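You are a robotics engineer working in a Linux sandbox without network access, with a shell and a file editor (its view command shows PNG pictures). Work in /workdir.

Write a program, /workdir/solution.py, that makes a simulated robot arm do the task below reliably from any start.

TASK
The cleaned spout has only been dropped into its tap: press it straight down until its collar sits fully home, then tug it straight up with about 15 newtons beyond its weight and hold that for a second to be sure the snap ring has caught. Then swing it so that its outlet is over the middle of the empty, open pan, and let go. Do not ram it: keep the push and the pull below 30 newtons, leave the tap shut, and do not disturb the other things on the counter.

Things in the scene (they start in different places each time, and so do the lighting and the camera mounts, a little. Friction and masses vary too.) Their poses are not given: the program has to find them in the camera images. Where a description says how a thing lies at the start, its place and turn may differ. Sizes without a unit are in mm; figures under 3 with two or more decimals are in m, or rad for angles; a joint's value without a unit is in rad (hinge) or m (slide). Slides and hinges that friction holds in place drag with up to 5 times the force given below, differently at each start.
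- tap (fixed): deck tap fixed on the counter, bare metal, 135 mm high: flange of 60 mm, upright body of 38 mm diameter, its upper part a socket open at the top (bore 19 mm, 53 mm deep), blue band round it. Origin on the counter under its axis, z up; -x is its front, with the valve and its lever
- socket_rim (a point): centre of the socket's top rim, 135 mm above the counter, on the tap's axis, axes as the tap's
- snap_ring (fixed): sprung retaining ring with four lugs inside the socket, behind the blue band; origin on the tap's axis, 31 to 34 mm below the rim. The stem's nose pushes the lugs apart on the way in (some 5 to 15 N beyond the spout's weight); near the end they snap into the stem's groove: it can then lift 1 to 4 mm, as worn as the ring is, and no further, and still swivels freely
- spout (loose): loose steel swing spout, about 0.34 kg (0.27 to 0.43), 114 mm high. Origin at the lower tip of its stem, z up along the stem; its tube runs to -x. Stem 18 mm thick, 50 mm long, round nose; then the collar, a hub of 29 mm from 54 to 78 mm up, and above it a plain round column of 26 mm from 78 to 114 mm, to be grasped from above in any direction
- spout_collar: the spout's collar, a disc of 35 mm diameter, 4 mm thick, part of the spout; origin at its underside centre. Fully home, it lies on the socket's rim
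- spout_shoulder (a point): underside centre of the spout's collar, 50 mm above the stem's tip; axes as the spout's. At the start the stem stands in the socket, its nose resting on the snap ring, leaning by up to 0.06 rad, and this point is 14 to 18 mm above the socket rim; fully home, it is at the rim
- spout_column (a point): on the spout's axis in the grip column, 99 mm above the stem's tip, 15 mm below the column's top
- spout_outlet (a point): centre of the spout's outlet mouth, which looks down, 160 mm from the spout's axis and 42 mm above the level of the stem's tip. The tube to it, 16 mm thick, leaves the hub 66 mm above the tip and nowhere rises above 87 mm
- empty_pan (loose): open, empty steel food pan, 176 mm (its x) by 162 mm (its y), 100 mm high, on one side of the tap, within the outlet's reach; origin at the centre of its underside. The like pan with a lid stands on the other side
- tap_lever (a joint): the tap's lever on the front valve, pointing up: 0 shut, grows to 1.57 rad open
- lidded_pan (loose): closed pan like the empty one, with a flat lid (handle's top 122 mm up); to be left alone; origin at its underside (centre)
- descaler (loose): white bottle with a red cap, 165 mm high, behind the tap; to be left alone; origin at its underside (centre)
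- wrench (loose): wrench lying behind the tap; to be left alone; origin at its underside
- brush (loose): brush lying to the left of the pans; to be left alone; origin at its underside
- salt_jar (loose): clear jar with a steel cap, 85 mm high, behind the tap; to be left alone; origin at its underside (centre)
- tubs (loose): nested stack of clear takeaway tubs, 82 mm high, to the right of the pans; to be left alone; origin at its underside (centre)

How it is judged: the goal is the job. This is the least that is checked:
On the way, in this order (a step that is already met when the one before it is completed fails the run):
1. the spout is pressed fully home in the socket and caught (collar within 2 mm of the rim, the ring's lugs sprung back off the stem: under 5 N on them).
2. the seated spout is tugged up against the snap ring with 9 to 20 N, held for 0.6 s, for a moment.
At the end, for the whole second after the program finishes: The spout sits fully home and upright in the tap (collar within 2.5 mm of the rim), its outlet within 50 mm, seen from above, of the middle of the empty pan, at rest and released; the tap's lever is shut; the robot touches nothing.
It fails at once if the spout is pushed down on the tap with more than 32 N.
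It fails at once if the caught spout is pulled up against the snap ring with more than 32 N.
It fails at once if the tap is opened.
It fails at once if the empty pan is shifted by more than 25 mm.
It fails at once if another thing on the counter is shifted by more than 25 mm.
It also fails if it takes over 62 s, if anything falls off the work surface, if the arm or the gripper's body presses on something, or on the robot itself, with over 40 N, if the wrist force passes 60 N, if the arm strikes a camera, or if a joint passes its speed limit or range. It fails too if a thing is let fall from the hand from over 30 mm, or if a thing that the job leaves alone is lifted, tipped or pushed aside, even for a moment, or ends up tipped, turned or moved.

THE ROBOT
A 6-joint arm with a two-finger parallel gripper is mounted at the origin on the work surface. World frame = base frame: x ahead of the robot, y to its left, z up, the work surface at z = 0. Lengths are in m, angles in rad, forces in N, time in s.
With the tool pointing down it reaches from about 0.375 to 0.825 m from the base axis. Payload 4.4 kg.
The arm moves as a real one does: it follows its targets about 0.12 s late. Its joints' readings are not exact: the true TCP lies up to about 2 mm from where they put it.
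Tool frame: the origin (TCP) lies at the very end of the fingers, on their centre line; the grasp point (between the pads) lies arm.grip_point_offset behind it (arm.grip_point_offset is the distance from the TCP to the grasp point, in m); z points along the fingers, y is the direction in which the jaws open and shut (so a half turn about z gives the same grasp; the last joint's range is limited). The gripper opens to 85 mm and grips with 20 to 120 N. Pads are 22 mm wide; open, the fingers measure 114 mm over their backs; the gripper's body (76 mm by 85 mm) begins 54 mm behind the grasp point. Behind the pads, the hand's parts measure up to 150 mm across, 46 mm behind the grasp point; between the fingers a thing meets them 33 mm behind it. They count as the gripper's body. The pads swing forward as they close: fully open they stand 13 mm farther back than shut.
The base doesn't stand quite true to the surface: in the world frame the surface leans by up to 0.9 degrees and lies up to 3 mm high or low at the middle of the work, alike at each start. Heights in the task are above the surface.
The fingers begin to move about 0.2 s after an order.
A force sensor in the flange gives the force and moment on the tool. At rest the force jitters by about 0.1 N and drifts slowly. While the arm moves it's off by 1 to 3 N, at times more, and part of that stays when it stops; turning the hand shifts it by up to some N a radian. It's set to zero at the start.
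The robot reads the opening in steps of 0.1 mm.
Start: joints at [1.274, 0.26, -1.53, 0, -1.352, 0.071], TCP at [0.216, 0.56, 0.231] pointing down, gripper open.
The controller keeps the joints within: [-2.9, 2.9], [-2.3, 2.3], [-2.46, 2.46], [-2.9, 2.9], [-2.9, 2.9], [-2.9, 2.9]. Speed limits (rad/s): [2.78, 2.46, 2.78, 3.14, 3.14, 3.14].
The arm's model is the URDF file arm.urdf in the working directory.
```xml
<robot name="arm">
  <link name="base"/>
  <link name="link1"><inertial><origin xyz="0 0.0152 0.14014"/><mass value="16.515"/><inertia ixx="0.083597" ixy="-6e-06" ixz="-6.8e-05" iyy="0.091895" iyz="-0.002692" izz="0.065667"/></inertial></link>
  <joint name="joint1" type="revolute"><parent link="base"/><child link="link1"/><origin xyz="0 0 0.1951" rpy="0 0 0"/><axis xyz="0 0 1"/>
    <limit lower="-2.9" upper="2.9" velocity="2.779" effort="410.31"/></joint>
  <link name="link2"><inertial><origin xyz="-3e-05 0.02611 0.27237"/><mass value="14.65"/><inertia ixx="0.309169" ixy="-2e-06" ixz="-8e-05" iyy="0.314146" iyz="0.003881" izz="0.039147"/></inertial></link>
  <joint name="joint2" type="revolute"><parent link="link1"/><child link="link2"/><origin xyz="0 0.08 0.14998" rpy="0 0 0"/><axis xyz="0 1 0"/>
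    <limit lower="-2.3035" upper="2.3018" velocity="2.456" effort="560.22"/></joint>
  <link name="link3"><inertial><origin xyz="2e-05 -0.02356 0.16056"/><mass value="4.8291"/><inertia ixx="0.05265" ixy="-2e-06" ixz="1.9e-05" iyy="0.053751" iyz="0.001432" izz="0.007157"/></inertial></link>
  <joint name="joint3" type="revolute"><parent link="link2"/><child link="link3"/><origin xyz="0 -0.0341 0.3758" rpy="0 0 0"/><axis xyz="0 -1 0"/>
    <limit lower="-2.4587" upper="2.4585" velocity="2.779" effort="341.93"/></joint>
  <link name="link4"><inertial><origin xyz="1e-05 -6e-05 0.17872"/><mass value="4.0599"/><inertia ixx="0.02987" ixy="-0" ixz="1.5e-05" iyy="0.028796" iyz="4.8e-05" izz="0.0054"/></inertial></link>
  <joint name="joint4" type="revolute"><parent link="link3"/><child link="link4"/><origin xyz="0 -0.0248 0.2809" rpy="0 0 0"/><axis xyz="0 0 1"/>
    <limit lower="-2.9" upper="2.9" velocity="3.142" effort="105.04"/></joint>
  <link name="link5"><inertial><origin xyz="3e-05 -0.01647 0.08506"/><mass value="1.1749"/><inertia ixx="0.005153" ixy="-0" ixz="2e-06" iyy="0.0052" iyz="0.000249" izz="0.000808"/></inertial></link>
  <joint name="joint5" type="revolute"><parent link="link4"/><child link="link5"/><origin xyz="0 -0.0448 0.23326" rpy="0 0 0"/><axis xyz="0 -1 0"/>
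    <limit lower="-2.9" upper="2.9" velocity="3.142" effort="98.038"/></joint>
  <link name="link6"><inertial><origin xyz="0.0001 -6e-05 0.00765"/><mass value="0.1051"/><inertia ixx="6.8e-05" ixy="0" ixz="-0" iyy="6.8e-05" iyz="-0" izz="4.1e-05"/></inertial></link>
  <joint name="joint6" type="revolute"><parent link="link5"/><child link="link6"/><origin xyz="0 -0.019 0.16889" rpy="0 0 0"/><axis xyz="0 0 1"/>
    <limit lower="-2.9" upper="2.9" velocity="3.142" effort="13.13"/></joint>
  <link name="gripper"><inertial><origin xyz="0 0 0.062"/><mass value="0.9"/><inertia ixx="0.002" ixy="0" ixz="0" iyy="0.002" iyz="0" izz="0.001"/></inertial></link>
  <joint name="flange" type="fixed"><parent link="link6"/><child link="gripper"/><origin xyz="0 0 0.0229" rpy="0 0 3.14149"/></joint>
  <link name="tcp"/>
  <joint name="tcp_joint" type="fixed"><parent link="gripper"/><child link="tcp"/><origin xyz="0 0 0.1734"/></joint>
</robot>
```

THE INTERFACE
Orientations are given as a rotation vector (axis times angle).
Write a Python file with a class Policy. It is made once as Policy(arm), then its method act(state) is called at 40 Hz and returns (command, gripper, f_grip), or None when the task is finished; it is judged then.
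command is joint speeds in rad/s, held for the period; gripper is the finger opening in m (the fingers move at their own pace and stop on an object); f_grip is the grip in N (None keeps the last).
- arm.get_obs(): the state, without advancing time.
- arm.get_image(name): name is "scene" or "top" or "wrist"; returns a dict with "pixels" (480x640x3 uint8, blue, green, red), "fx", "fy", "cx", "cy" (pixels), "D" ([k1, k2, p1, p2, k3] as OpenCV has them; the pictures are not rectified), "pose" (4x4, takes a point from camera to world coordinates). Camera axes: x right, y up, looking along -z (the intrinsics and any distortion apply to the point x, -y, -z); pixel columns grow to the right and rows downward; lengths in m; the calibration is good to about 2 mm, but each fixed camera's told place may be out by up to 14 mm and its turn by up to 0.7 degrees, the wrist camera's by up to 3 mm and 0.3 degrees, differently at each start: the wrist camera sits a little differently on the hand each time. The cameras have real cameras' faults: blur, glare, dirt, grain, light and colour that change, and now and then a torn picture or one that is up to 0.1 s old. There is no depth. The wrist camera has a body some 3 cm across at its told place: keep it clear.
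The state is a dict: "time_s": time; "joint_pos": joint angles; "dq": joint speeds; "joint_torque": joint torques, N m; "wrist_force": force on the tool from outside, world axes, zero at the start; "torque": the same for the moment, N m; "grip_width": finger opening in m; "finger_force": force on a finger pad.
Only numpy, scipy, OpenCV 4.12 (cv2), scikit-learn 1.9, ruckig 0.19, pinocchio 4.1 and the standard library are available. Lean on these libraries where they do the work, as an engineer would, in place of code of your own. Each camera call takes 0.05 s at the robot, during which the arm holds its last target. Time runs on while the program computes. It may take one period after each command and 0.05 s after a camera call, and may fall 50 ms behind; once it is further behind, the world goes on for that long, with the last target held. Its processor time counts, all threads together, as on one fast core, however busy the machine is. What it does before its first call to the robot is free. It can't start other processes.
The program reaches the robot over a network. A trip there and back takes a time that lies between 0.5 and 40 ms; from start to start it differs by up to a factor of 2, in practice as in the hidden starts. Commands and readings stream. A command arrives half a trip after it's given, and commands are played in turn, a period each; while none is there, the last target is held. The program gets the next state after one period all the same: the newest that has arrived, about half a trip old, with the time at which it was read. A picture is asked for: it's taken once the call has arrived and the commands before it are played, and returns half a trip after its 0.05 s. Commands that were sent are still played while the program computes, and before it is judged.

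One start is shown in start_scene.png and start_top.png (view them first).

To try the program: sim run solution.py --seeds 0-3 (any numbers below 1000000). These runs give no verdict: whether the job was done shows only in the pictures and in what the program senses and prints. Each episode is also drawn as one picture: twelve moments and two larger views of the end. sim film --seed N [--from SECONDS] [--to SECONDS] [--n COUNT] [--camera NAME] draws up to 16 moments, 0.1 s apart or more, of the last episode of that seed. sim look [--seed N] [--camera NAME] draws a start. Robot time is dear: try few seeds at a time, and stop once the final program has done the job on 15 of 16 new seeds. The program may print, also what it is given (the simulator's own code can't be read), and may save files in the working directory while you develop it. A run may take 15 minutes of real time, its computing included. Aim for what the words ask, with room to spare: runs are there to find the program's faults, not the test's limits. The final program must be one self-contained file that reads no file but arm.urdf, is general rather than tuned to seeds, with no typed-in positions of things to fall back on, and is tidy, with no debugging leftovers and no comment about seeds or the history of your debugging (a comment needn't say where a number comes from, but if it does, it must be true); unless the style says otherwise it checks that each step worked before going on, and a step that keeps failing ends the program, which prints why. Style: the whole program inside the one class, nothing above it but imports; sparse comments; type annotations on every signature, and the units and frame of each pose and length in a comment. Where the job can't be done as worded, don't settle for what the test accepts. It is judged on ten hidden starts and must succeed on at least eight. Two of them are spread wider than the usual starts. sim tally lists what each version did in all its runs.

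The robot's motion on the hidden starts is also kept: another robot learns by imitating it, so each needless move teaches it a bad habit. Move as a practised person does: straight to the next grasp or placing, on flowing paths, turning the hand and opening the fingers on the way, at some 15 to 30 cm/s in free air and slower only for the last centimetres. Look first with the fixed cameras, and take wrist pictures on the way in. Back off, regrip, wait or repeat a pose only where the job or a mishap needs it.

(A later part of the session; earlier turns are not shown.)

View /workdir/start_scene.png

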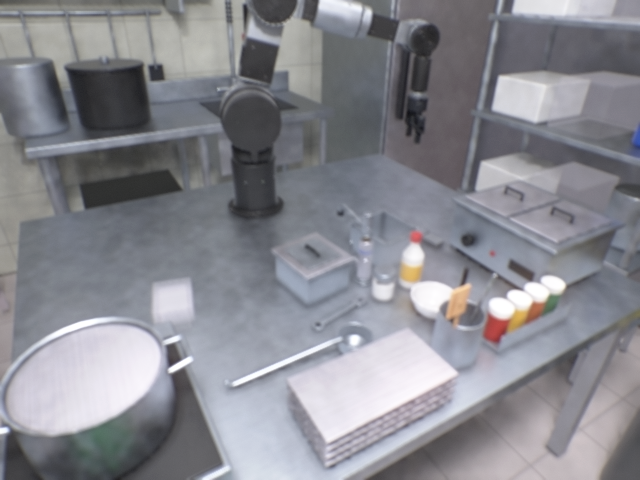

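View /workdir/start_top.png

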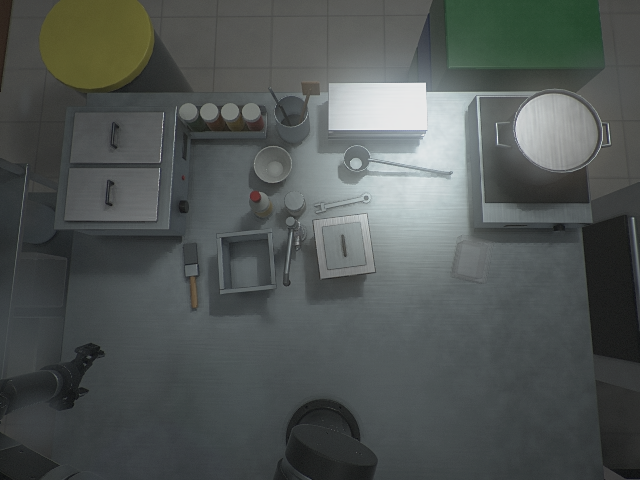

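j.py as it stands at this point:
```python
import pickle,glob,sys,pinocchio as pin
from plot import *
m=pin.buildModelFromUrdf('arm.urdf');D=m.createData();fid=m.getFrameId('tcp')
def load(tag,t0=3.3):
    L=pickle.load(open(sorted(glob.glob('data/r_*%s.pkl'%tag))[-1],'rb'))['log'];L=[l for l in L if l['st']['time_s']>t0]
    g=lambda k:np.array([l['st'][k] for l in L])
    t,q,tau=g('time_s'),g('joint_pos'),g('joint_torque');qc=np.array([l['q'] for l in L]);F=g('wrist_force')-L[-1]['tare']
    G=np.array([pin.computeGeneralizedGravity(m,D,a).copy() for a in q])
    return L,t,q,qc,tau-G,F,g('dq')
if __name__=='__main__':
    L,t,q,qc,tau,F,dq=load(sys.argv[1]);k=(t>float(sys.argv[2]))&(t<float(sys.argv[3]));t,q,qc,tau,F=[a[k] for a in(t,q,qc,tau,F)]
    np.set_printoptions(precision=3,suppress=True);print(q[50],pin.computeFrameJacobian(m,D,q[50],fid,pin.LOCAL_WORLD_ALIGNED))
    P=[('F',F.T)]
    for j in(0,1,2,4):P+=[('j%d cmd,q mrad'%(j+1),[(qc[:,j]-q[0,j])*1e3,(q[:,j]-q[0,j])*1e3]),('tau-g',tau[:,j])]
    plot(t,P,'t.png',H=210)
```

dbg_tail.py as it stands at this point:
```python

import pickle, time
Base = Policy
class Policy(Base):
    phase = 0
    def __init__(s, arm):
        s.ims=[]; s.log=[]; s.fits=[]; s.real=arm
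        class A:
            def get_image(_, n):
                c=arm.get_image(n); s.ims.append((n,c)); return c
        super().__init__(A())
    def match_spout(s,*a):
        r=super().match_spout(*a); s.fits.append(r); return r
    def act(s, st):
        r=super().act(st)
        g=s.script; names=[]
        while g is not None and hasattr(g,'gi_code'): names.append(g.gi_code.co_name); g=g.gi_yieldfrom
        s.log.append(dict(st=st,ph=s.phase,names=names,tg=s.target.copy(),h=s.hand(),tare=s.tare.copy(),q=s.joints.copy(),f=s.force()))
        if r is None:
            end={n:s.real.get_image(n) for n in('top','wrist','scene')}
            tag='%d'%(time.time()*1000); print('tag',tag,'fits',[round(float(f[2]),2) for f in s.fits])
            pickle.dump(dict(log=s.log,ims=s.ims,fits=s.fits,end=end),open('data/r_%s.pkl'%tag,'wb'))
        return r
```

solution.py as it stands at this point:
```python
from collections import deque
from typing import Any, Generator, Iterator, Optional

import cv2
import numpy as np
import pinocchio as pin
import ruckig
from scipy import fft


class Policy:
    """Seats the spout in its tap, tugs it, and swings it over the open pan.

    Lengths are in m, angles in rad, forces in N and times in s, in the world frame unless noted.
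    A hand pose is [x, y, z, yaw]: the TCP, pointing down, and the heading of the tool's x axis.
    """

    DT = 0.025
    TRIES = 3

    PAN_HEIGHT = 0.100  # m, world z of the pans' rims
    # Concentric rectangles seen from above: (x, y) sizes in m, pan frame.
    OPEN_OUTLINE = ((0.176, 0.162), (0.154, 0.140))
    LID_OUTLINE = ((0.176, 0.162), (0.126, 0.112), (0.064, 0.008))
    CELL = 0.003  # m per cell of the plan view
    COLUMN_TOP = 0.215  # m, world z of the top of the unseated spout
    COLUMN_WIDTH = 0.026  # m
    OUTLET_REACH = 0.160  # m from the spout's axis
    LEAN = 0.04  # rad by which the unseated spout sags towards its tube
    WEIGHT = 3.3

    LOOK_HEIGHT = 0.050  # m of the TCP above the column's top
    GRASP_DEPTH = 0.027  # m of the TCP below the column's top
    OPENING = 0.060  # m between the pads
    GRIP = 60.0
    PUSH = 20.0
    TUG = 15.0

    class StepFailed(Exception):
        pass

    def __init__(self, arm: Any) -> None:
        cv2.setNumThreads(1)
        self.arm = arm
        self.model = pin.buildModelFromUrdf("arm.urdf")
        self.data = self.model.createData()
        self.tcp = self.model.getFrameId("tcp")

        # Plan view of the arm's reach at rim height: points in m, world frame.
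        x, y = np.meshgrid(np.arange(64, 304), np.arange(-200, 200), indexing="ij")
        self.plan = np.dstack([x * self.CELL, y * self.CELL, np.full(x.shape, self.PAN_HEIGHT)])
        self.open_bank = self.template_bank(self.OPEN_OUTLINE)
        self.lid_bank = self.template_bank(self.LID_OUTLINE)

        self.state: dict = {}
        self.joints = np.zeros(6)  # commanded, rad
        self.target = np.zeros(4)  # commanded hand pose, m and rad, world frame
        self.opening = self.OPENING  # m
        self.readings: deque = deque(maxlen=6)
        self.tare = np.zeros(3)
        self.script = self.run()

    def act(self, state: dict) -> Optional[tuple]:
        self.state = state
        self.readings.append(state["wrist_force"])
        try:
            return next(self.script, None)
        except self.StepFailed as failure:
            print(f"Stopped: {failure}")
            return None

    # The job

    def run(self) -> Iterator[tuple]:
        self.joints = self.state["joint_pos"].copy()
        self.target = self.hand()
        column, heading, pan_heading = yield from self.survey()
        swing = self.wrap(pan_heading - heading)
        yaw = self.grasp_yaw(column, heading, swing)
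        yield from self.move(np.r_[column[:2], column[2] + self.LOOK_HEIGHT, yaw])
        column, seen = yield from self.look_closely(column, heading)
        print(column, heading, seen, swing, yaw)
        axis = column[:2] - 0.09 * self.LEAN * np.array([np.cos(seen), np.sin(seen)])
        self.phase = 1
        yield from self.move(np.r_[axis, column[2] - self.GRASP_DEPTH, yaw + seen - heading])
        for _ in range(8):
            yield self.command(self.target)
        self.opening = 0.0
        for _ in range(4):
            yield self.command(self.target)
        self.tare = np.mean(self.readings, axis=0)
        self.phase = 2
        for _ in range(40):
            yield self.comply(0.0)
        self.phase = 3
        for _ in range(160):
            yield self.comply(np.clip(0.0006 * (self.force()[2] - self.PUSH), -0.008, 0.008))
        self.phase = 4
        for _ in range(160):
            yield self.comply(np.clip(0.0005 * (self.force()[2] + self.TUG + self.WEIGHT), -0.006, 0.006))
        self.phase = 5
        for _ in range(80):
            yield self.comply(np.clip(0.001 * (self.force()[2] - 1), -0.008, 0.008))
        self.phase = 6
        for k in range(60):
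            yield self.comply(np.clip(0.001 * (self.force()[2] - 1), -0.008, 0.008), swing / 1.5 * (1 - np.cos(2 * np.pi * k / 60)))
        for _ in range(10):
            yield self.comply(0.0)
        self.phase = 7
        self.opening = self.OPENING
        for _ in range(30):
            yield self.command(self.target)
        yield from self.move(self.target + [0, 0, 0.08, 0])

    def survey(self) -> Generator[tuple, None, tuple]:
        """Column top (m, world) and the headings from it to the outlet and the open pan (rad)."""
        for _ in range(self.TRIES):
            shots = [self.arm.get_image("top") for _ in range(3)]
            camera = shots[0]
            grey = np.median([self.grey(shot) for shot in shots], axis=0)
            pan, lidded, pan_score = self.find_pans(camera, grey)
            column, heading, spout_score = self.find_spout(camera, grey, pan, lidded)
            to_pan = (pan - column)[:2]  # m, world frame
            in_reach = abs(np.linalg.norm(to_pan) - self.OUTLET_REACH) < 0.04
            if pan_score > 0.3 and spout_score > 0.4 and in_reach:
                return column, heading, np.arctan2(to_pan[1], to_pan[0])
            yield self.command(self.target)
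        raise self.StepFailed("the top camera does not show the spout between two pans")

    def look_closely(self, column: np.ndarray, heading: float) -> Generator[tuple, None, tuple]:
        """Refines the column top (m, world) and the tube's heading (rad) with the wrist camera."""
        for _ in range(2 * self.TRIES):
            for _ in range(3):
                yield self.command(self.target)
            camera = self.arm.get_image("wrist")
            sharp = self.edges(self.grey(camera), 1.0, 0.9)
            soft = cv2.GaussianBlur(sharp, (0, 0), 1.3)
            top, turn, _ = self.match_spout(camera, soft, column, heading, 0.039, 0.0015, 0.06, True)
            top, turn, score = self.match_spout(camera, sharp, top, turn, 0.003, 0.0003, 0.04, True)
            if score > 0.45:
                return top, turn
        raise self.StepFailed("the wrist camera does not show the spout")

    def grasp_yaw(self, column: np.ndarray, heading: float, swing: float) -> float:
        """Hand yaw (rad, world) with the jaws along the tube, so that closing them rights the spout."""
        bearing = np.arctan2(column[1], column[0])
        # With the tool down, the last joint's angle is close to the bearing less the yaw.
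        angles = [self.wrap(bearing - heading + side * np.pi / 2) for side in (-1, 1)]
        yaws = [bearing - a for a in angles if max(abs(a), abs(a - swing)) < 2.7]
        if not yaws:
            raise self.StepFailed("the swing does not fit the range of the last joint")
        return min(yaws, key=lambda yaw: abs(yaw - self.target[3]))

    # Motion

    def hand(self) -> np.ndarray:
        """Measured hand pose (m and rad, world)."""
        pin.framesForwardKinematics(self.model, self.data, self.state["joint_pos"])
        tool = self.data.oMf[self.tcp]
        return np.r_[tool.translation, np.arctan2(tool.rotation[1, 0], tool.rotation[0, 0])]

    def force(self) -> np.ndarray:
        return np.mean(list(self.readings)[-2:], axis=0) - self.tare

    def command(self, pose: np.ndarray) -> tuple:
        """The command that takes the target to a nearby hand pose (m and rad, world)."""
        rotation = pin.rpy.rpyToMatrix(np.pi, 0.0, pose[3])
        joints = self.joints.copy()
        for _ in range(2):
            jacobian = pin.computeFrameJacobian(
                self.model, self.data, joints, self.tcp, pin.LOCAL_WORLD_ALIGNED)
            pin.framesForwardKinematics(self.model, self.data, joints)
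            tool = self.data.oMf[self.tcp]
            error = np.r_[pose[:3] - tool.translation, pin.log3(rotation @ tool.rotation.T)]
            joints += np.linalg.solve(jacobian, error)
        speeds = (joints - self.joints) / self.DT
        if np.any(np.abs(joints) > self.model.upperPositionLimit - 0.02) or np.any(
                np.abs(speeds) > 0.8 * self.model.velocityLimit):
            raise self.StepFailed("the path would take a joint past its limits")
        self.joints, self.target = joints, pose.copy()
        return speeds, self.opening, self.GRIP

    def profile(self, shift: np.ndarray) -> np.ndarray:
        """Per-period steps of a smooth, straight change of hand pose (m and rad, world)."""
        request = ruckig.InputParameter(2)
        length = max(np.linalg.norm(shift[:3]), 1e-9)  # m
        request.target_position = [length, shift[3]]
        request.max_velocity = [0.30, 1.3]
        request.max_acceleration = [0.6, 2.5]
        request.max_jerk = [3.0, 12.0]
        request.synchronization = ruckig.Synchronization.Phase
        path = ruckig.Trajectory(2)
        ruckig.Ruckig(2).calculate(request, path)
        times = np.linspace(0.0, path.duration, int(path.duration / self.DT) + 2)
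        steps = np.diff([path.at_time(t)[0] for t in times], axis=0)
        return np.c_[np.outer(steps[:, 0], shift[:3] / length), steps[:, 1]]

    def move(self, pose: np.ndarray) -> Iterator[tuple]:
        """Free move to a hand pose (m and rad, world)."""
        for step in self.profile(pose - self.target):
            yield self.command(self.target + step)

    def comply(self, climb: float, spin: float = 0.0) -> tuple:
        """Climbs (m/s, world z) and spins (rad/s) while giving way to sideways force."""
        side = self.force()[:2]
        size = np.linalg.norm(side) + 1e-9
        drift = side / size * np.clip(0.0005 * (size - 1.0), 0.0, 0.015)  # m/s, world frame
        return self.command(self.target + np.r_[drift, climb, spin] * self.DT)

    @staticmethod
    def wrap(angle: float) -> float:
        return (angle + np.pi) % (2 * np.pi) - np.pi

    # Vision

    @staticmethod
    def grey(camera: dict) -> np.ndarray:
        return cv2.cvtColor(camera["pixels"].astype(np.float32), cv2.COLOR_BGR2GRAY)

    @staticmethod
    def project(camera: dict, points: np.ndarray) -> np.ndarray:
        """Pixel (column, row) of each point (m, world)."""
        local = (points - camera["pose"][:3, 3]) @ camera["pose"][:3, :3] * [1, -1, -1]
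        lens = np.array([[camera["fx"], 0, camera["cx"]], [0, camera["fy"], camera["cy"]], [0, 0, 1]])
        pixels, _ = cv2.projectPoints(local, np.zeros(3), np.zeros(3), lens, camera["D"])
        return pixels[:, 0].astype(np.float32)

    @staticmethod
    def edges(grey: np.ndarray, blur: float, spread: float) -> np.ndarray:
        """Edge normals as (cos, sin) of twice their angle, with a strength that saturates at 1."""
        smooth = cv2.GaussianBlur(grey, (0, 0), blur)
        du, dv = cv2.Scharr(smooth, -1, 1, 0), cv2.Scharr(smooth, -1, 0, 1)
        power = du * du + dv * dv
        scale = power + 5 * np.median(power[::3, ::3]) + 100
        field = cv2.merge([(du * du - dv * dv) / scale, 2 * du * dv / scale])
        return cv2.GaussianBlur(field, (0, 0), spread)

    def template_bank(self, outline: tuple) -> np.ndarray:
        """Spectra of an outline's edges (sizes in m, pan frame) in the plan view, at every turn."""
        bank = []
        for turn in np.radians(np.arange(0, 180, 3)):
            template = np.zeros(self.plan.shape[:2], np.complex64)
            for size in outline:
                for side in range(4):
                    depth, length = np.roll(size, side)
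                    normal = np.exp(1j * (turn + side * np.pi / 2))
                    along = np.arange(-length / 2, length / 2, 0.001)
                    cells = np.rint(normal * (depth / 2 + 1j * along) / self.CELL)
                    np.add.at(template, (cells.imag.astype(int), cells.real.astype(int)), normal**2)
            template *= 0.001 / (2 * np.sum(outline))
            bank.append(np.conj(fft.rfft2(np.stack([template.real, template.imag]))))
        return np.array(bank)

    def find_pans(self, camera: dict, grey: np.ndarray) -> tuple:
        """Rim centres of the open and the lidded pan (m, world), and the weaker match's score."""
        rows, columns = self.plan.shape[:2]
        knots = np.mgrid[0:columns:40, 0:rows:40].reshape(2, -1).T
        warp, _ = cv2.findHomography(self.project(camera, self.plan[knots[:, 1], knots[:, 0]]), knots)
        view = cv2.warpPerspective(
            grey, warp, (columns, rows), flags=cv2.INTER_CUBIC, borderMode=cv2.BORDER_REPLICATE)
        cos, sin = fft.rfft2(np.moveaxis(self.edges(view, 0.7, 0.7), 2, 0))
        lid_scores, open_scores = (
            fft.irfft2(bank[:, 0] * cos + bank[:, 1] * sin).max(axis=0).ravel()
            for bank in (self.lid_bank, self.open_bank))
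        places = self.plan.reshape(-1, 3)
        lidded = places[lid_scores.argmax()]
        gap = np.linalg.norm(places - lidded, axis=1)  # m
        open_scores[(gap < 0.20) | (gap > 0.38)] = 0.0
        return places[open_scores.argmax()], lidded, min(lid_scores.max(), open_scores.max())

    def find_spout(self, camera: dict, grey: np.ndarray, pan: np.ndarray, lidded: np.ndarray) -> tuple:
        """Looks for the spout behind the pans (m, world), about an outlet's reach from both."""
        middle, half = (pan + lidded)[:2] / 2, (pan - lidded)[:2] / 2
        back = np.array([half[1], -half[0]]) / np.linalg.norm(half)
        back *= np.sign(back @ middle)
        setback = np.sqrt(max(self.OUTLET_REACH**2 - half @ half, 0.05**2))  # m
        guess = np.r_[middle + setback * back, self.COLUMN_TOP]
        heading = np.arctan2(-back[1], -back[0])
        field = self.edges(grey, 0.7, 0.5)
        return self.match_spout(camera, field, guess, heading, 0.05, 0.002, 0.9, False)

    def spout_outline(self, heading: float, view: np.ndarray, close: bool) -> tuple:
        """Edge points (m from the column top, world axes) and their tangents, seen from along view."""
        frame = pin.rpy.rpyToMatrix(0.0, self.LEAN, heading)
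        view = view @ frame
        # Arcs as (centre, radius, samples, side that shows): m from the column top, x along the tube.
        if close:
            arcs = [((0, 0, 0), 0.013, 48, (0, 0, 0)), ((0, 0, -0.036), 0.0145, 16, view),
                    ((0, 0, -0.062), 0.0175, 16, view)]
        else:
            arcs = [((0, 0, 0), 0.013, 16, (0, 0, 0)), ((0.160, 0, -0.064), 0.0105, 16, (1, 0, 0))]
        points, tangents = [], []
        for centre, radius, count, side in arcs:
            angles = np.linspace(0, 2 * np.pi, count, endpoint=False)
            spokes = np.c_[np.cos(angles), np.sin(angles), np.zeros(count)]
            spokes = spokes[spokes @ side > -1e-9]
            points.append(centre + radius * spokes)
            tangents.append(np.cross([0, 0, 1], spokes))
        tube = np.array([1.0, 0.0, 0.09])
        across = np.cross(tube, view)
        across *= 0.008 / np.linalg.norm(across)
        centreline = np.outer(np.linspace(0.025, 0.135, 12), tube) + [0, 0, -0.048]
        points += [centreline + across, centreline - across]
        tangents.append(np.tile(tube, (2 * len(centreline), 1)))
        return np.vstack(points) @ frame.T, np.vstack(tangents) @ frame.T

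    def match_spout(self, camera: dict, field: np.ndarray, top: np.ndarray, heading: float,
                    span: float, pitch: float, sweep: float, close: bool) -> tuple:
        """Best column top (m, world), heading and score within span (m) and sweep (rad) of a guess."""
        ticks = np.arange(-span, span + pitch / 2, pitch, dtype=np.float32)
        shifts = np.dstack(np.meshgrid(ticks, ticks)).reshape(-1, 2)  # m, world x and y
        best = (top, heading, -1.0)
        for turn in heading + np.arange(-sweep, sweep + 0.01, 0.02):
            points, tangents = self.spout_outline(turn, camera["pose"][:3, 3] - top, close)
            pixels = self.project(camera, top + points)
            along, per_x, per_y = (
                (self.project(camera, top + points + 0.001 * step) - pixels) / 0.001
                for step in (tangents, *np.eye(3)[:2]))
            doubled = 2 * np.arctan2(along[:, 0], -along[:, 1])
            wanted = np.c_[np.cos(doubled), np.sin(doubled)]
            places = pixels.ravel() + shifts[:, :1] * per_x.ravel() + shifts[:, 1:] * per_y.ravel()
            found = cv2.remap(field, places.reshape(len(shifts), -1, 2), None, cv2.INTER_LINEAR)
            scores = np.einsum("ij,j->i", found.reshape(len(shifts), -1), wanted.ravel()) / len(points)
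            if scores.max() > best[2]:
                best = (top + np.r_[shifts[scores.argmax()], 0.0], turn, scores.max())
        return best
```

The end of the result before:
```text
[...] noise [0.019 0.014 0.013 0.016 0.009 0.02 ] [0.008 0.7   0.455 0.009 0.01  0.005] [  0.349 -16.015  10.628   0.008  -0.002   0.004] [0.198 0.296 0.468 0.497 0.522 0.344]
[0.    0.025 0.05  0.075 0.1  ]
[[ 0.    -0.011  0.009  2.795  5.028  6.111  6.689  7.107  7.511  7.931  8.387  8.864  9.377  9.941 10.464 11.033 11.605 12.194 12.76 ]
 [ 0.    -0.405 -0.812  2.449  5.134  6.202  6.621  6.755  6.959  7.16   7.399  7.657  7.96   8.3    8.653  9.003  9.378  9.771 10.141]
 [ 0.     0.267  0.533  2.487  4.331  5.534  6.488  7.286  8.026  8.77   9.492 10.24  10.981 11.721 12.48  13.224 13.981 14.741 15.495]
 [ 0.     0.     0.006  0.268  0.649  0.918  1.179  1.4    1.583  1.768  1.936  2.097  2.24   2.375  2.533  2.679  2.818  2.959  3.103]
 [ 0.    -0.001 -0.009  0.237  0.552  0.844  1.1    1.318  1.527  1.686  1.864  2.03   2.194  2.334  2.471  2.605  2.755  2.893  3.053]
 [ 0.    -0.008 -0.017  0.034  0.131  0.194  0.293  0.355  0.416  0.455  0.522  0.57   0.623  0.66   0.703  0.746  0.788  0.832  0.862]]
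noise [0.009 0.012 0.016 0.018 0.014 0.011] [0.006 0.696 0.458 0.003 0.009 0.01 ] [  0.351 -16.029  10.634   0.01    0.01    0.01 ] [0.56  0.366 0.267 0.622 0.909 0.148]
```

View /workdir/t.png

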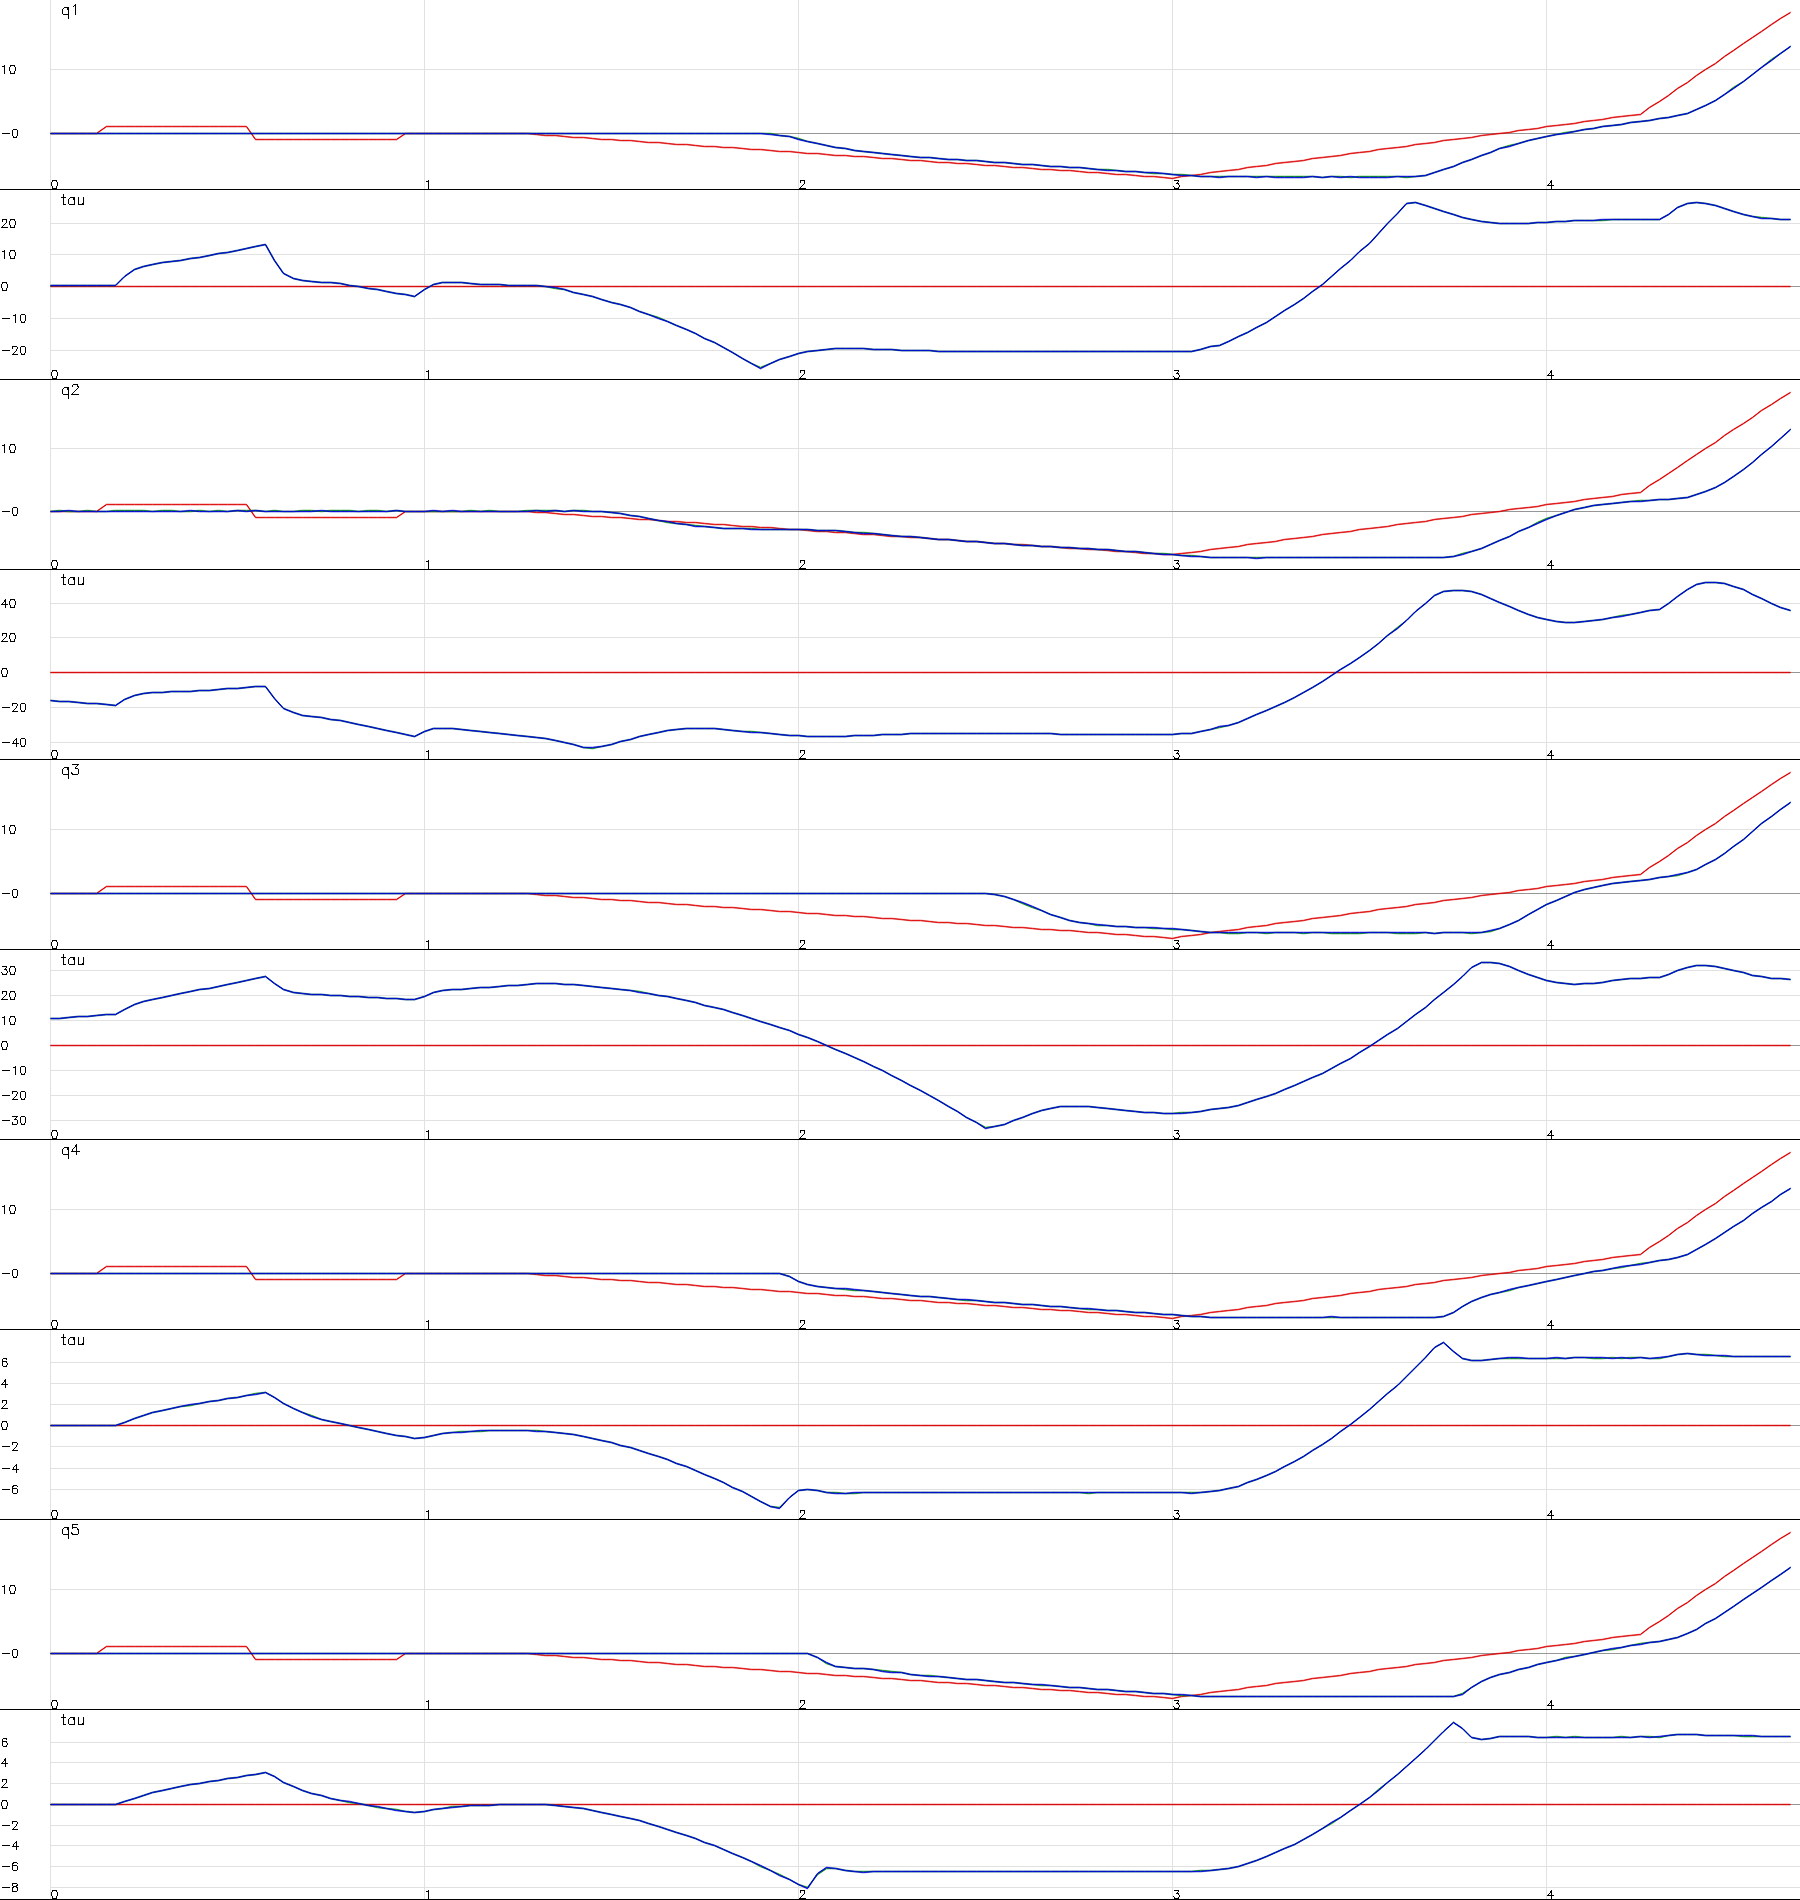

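```bash
cd /workdir; cat > edit.py <<'E'
s=open('solution.py').read()
vision=s[s.index('    # Vision'):]
head='''from collections import deque
from typing import Any, Generator, Iterator, Optional

import cv2
import numpy as np
import pinocchio as pin
import ruckig
from scipy import fft


class Policy:
    """Seats the spout in its tap, tugs it, and swings it over the open pan.

    Lengths are in m, angles in rad, forces in N and times in s, in the world frame unless noted.
    A hand pose is [x, y, z, yaw]: the TCP, pointing down, and the heading of the tool's x axis.

    The joints' stiction outweighs the forces allowed, and a joint that reverses under load lurches.
    So in contact each has one duty: the elbow presses, the shoulder tugs, the base and the wrist
    give way sideways, and idle joints are parked with their torque inside the stiction band.
    """

    DT = 0.025
    TRIES = 3

    BASE, SHOULDER, ELBOW, WRIST, ROLL = 0, 1, 2, 4, 5
    STIFFNESS = np.array([5800.0, 8000.0, 4900.0, 1400.0, 1400.0, 440.0])  # of the servos, N m/rad
    FRICTION = np.array([20.5, 35.5, 26.5, 6.3, 6.5, 0.0])  # sliding, N m; the roll is never parked
    PRELOAD = np.array([0.0, -0.7, -0.7, 0.0, 0.0, 0.0])  # parked torque as a share of the friction

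    PAN_HEIGHT = 0.100  # m, world z of the pans' rims
    # Concentric rectangles seen from above: (x, y) sizes in m, pan frame.
    OPEN_OUTLINE = ((0.176, 0.162), (0.154, 0.140))
    LID_OUTLINE = ((0.176, 0.162), (0.126, 0.112), (0.064, 0.008))
    CELL = 0.003  # m per cell of the plan view

    COLUMN_TOP = 0.215  # m, world z of the top of the unseated spout
    COLUMN_WIDTH = 0.026  # m
    STROKE = 0.016  # m down from unseated to home
    OUTLET_REACH = 0.160  # m from the spout's axis
    LEAN = 0.04  # rad by which the loose spout sags towards its tube
    WEIGHT = 3.3

    LOOK_HEIGHT = 0.050  # m of the TCP above the column's top
    GRASP_DEPTH = 0.027  # m of the TCP below the column's top
    STEM_DEPTH = 0.065  # m from the TCP to the middle of the stem, tool z
    STEM_LEVER = 0.24  # m from the force sensor to the middle of the stem, tool z
    OPENING = 0.060  # m between the pads
    GRIP = 60.0
    YIELD_FORCE = 5.0
    SEAT_FORCE = 9.0
    JAM_FORCE = 22.0
    TUG_FORCE = 15.0

    class StepFailed(Exception):
        pass

    def __init__(self, arm: Any) -> None:
        cv2.setNumThreads(1)
        self.arm = arm
        self.model = pin.buildModelFromUrdf("arm.urdf")
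        self.data = self.model.createData()
        self.tcp = self.model.getFrameId("tcp")

        # Plan view of the arm's reach at rim height: points in m, world frame.
        x, y = np.meshgrid(np.arange(64, 304), np.arange(-200, 200))
        self.plan = np.dstack([x * self.CELL, y * self.CELL, np.full(x.shape, self.PAN_HEIGHT)])
        self.open_bank = self.template_bank(self.OPEN_OUTLINE)
        self.lid_bank = self.template_bank(self.LID_OUTLINE)

        self.state: dict = {}
        self.joints = np.zeros(6)  # commanded, rad
        self.torque_error = np.zeros(6)  # N m
        self.opening = self.OPENING  # m
        self.wrenches: deque = deque(maxlen=4)  # N and N m, world axes
        self.tare = np.zeros(6)
        self.script = self.run()

    def act(self, state: dict) -> Optional[tuple]:
        self.state = state
        self.wrenches.append(np.r_[state["wrist_force"], state["torque"]])
        return next(self.script, None)

    # The job

    def run(self) -> Iterator[tuple]:
        self.joints = self.state["joint_pos"].copy()
        try:
            yield from self.job()
        except self.StepFailed as failure:
            print(f"Stopped: {failure}")
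            self.opening = self.OPENING
            for _ in self.periods(0.6):
                yield self.comply()

    def job(self) -> Iterator[tuple]:
        top, heading, pan_heading = yield from self.survey()
        quarter = self.grasp_turn(top, heading, pan_heading - heading)
        yield from self.move(np.r_[top[:2], top[2] + self.LOOK_HEIGHT, heading + quarter])
        top, heading = yield from self.look(top, heading, 0.039, 0.06)
        yield from self.grasp(top, heading, quarter, self.STROKE)
        home = yield from self.seat()
        for _ in range(self.TRIES):
            yield from self.swing(pan_heading - heading, home)
            top = np.r_[self.hand()[:2], self.COLUMN_TOP - self.STROKE]  # m, world frame
            yield from self.release(top)
            top, heading = yield from self.look(top, pan_heading, 0.009, 0.4)
            if abs(pan_heading - heading) * self.OUTLET_REACH < 0.02:
                return
            yield from self.grasp(top, heading, quarter, 0.0)
            home = self.hand()[2]
        raise self.StepFailed("the outlet does not stay over the pan")

    def survey(self) -> Generator[tuple, None, tuple]:
        """Column top (m, world) and the headings from it to the outlet and the open pan (rad)."""
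        for _ in range(self.TRIES):
            shots = [self.arm.get_image("top") for _ in range(3)]
            grey = np.median([self.grey(shot) for shot in shots], axis=0)
            pan, lidded, pan_score = self.find_pans(shots[0], grey)
            top, heading, spout_score = self.find_spout(shots[0], grey, pan, lidded)
            to_pan = (pan - top)[:2]  # m, world frame
            in_reach = abs(np.linalg.norm(to_pan) - self.OUTLET_REACH) < 0.04
            if pan_score > 0.3 and spout_score > 0.35 and in_reach:
                return top, heading, heading + self.wrap(np.arctan2(to_pan[1], to_pan[0]) - heading)
            yield self.command(self.joints)
        raise self.StepFailed("the top camera does not show the spout between two pans")

    def grasp_turn(self, top: np.ndarray, heading: float, swing: float) -> float:
        """Hand yaw less the tube's heading (rad) for a grasp of the column at top (m, world).

        The jaws close along the tube, which rights the sagging spout.
        """
        bearing = np.arctan2(top[1], top[0])
        rolls = [self.wrap(bearing - heading + side * np.pi / 2) for side in (-1, 1)]
        yaws = [bearing - roll for roll in rolls if max(abs(roll), abs(roll - swing)) < 2.7]
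        if not yaws:
            raise self.StepFailed("the swing does not fit the range of the last joint")
        return yaws[np.argmin(np.abs(yaws - self.hand()[3]))] - heading

    def look(self, top: np.ndarray, heading: float, span: float,
             sweep: float) -> Generator[tuple, None, tuple]:
        """Wrist camera's fix on the column top (m, world) and heading, within span (m) and sweep."""
        for _ in range(2 * self.TRIES):
            for _ in self.periods(0.075):
                yield self.command(self.joints)
            camera = self.arm.get_image("wrist")
            sharp = self.edges(self.grey(camera), 1.0, 0.9)
            soft = cv2.GaussianBlur(sharp, (0, 0), 1.3)
            place, turn, _ = self.match_spout(camera, soft, top, heading, span, 0.0015, sweep, True)
            place, turn, score = self.match_spout(camera, sharp, place, turn, 0.003, 0.0003, 0.04, True)
            if score > 0.42:
                return place, turn
        raise self.StepFailed("the wrist camera does not show the spout where it should be")

    def grasp(self, top: np.ndarray, heading: float, quarter: float, stroke: float) -> Iterator[tuple]:
        """Grips the column below top (m, world), tilted so as to be upright stroke (m) lower."""
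        sag = self.LEAN * (self.GRASP_DEPTH + self.STEM_DEPTH)  # m along the tube
        axis = top[:2] - sag * np.array([np.cos(heading), np.sin(heading)])  # m, world frame
        upright = np.r_[axis, top[2] - self.GRASP_DEPTH - stroke, heading + quarter]  # hand pose
        yield from self.move(upright, -stroke * self.descent(self.solve(upright)))
        self.opening = 0.0
        for _ in self.periods(0.3):
            yield self.command(self.joints)
        self.tare = np.mean(self.wrenches, axis=0)
        self.torque_error = np.zeros(6)
        for _ in self.periods(1.5):
            yield self.comply()
            if self.state["finger_force"] > 0.8 * self.GRIP:
                break
        for _ in self.periods(0.15):
            yield self.comply()
        self.check_hold()

    def seat(self) -> Generator[tuple, None, float]:
        """Presses and tugs until the ring has caught; returns the TCP's world z (m) at home."""
        start = self.hand()[2]
        for attempt in range(self.TRIES):
            seated = yield from self.press(start, self.SEAT_FORCE + 4.0 * attempt)
            home = self.hand()[2]
            caught = yield from self.tug(home)
            self.check_hold()
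            if seated and caught:
                return home
        raise self.StepFailed("the tug does not hold" if seated else "the spout does not go home")

    def press(self, start: float, firm: float) -> Generator[tuple, None, bool]:
        """Pushes down from start (TCP's world z, m); true if the collar then bears firm (N)."""
        for time in self.periods(6.0):
            depth = start - self.hand()[2]  # m
            past_ring = depth > self.STROKE - 0.004
            if self.push() > (firm if past_ring else self.JAM_FORCE):
                return past_ring
            if depth > self.STROKE + 0.008:
                break
            speed = np.interp(self.STROKE - depth, [0.004, 0.009], [0.0035, 0.010])  # m/s
            yield self.comply(sink=min(speed, 0.002 + 0.025 * time))
        return False

    def tug(self, home: float) -> Generator[tuple, None, bool]:
        """Pulls up from home (TCP's world z, m); true if the ring bears the tug for a second."""
        pulls: deque = deque(maxlen=3)
        for _ in self.periods(5.0):
            pulls.append(-self.push() - self.WEIGHT)
            # The pull runs on for about two periods, and a stalled joint would restart with a jerk.
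            rise = pulls[-1] - pulls[0]
            shortfall = self.TUG_FORCE - pulls[-1]
            if shortfall < min(rise + 0.5, 6.0) or (shortfall < 3.0 and rise < 0.2):
                break
            if self.hand()[2] > home + 0.007:
                return False
            yield self.comply(lift=min(shortfall, self.TUG_FORCE))
        held = []
        for _ in self.periods(1.1):
            yield self.comply()
            held.append(-self.push() - self.WEIGHT)
        return abs(np.median(held) - self.TUG_FORCE) < 4.0

    def swing(self, angle: float, home: float) -> Iterator[tuple]:
        """Turns the spout by angle (rad) while setting it back down at home (TCP's world z, m)."""
        spins = deque(np.diff(self.profile(0.0, angle)) * angle / self.DT)
        down = False
        for _ in self.periods(6.0):
            at_home = self.hand()[2] < home + 0.001
            down = down or self.push() > (1.0 if at_home else 15.0)
            if down and not spins:
                break
            slack = self.push() > -self.WEIGHT - 0.7 * self.TUG_FORCE
            spin = spins.popleft() if spins and slack else 0.0
            yield self.comply(sink=0.0 if down else 0.0025, spin=spin)
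        self.check_hold()
        if self.hand()[2] > home + 0.002:
            raise self.StepFailed("the spout does not go back down after the tug")

    def release(self, top: np.ndarray) -> Iterator[tuple]:
        """Lets go and rises clear of the column's top (m, world)."""
        self.opening = self.OPENING
        for _ in self.periods(1.5):
            yield self.comply()
            if self.state["grip_width"] > self.COLUMN_WIDTH + 0.004:
                yield from self.move(np.r_[top[:2], top[2] + self.LOOK_HEIGHT, self.hand()[3]])
                return
        raise self.StepFailed("the fingers do not open")

    def check_hold(self) -> None:
        if abs(self.state["grip_width"] - self.COLUMN_WIDTH) > 0.005:
            raise self.StepFailed("the column is not between the fingers")

    # Motion

    def periods(self, duration: float) -> np.ndarray:
        return np.arange(round(duration / self.DT)) * self.DT

    @staticmethod
    def wrap(angle: float) -> float:
        return (angle + np.pi) % (2 * np.pi) - np.pi

    def push(self) -> float:
        """Force with which the hand bears down on the spout."""
        return self.wrenches[-1][2] - self.tare[2]

    def tool(self, joints: np.ndarray) -> pin.SE3:
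        """Tool frame in the world (m)."""
        pin.framesForwardKinematics(self.model, self.data, joints)
        return self.data.oMf[self.tcp].copy()

    def jacobian(self, joints: np.ndarray) -> np.ndarray:
        return pin.computeFrameJacobian(self.model, self.data, joints, self.tcp, pin.LOCAL_WORLD_ALIGNED)

    def hand(self, joints: Optional[np.ndarray] = None) -> np.ndarray:
        """Hand pose (m and rad, world) at the given joints, or else at the measured ones."""
        joints = self.state["joint_pos"] if joints is None else joints
        return np.r_[self.tool(joints).translation, joints[self.BASE] - joints[self.ROLL]]

    def solve(self, pose: np.ndarray) -> np.ndarray:
        """Joints for a hand pose (m and rad, world) near the commanded one."""
        rotation = pin.rpy.rpyToMatrix(np.pi, 0.0, pose[3])
        joints = self.joints.copy()
        for _ in range(4):
            tool = self.tool(joints)
            error = np.r_[pose[:3] - tool.translation, pin.log3(rotation @ tool.rotation.T)]
            joints += np.linalg.solve(self.jacobian(joints), error)
        return joints

    def descent(self, joints: np.ndarray) -> np.ndarray:
        """Elbow and wrist motion (rad per m) that takes the stem straight down."""
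        jacobian = self.jacobian(joints)
        stem = jacobian[:3] + np.cross(jacobian[3:].T, [0.0, 0.0, -self.STEM_DEPTH]).T
        pair = [self.ELBOW, self.WRIST]
        motion = np.zeros(6)
        motion[pair] = np.linalg.lstsq(stem[:, pair], [0.0, 0.0, -1.0], rcond=None)[0]
        return motion

    def command(self, joints: np.ndarray) -> tuple:
        limit = 0.8 * self.model.velocityLimit
        speeds = np.clip((joints - self.joints) / self.DT, -limit, limit)
        self.joints = self.joints + speeds * self.DT
        return speeds, self.opening, self.GRIP

    def profile(self, length: float, angle: float) -> np.ndarray:
        """Smooth progress from 0 to 1, one value a period, over a length (m) and a turn (rad)."""
        rate = 1.0 / max(length / 0.30, abs(angle) / 1.2, 1e-3)
        request = ruckig.InputParameter(1)
        request.target_position = [1.0]
        request.max_velocity, request.max_acceleration, request.max_jerk = [rate], [2 * rate], [10 * rate]
        path = ruckig.Trajectory(1)
        ruckig.Ruckig(1).calculate(request, path)
        times = np.linspace(0.0, path.duration, int(path.duration / self.DT) + 2)
        return np.array([path.at_time(time)[0][0] for time in times])

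    def move(self, pose: np.ndarray, bend: np.ndarray | float = 0.0) -> Iterator[tuple]:
        """Straight free move to a hand pose (m and rad, world) plus a joint offset (rad)."""
        start = self.hand(self.joints)
        first_bend = self.joints - self.solve(start)
        shift = pose - start
        for share in self.profile(np.linalg.norm(shift[:3]), shift[3])[1:]:
            offset = first_bend + share * (bend - first_bend)
            yield self.command(self.solve(start + share * shift) + offset)

    def comply(self, sink: float = 0.0, lift: float = 0.0, spin: float = 0.0) -> tuple:
        """One period in contact: sink (m/s), pull harder by lift (N), spin (rad/s, world z)."""
        joints = self.state["joint_pos"]
        levers = self.jacobian(joints)[:3]  # m, world axes
        speeds = sink * self.descent(joints)
        speeds[self.ROLL] = -spin

        # The side force is taken from the moment, whose zero shifts far less as the hand turns.
        moment = (self.wrenches[-1] - self.tare)[3:]
        side = np.array([-moment[1], moment[0], 0.0]) / self.STEM_LEVER
        shares = self.PRELOAD.copy()
        for joint in (self.BASE, self.WRIST):
            along = side @ levers[:, joint] / np.linalg.norm(levers[:, joint])
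            shares[joint] = np.sign(speeds[joint]) + np.clip(along / self.YIELD_FORCE, -2.5, 2.5)

        gravity = pin.computeGeneralizedGravity(self.model, self.data, joints)
        error = gravity + shares * self.FRICTION - self.state["joint_torque"]
        error[self.ROLL] = 0.0
        if sink:
            error[self.ELBOW] = 0.0
        if lift:
            error[self.SHOULDER] = lift * levers[2, self.SHOULDER]
        trim = (0.4 * (error - self.torque_error) + 4.5 * error * self.DT) / self.STIFFNESS
        self.torque_error = error
        return self.command(self.joints + speeds * self.DT + trim)

'''
open('solution.py','w').write(head+vision)
E
python3 edit.py
sed -i 's/tg=s.target.copy()/tg=s.hand(s.joints)/; s/tare=s.tare.copy()/tare=s.tare[:3].copy(),tt=s.tare[3:].copy()/; s/,f=s.force()//' dbg_tail.py
cat > p.py <<'E'
from j import *
P=[];ims=[]
n=int(sys.argv[1]) if len(sys.argv[1])<3 else 0
tags=[f[7:-4] for f in sorted(glob.glob('data/r_*'))[-n:]] if n else sys.argv[1:]
for tag in tags:
    L,t,q,qc,tau,F,dq=load(tag);k=np.array([l['st']['grip_width']<.055 for l in L]);h=np.array([l['h'] for l in L])[k];T=np.array([l['st']['torque']-L[-1]['tt'] for l in L])[k]
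    plot(t[k],[(tag+' side x,y (moment), Fz',[-T[:,1]/.24,T[:,0]/.24,F[k,2]]),('xyz mm, yaw*5',((h-h[0])*[1e3,1e3,1e3,5]).T),('tau/fric',(tau[k,:5]/[20.5,35.5,26.5,6.3,6.5]).T)],'t.png',W=950,H=280);ims.append(cv2.imread('t.png'))
if len(ims)%2:ims.append(ims[0]*0)
cv2.imwrite('t.png',np.vstack([np.hstack(ims[i:i+2]) for i in range(0,len(ims),2)]))
E
cat solution.py dbg_tail.py > dbg.py; sim run dbg.py --seeds 0-1; python3 p.py 2
```

View /workdir/t.png

```text
seed 0: ran (15.27 s, 0.22 s of it while the program computed)
  peaks (forces smoothed over 0.04 s; joint_speed as a share of its limit): {'wrist_N': 17.53, 'joint_speed': 0.37}
  printed:
    tag 1799216970243 fits [0.67, 0.56, 0.66, 0.53, 0.59]
seed 1: ran (14.84 s, 0.26 s of it while the program computed)
  peaks (forces smoothed over 0.04 s; joint_speed as a share of its limit): {'wrist_N': 18.26, 'joint_speed': 0.37}
  printed:
    tag 1799216970230 fits [0.75, 0.54, 0.64, 0.48, 0.52]
seed 0 drawn, picture: /workdir/pics/film_11_0.png
seed 1 drawn, picture: /workdir/pics/film_11_1.png
2 run
```

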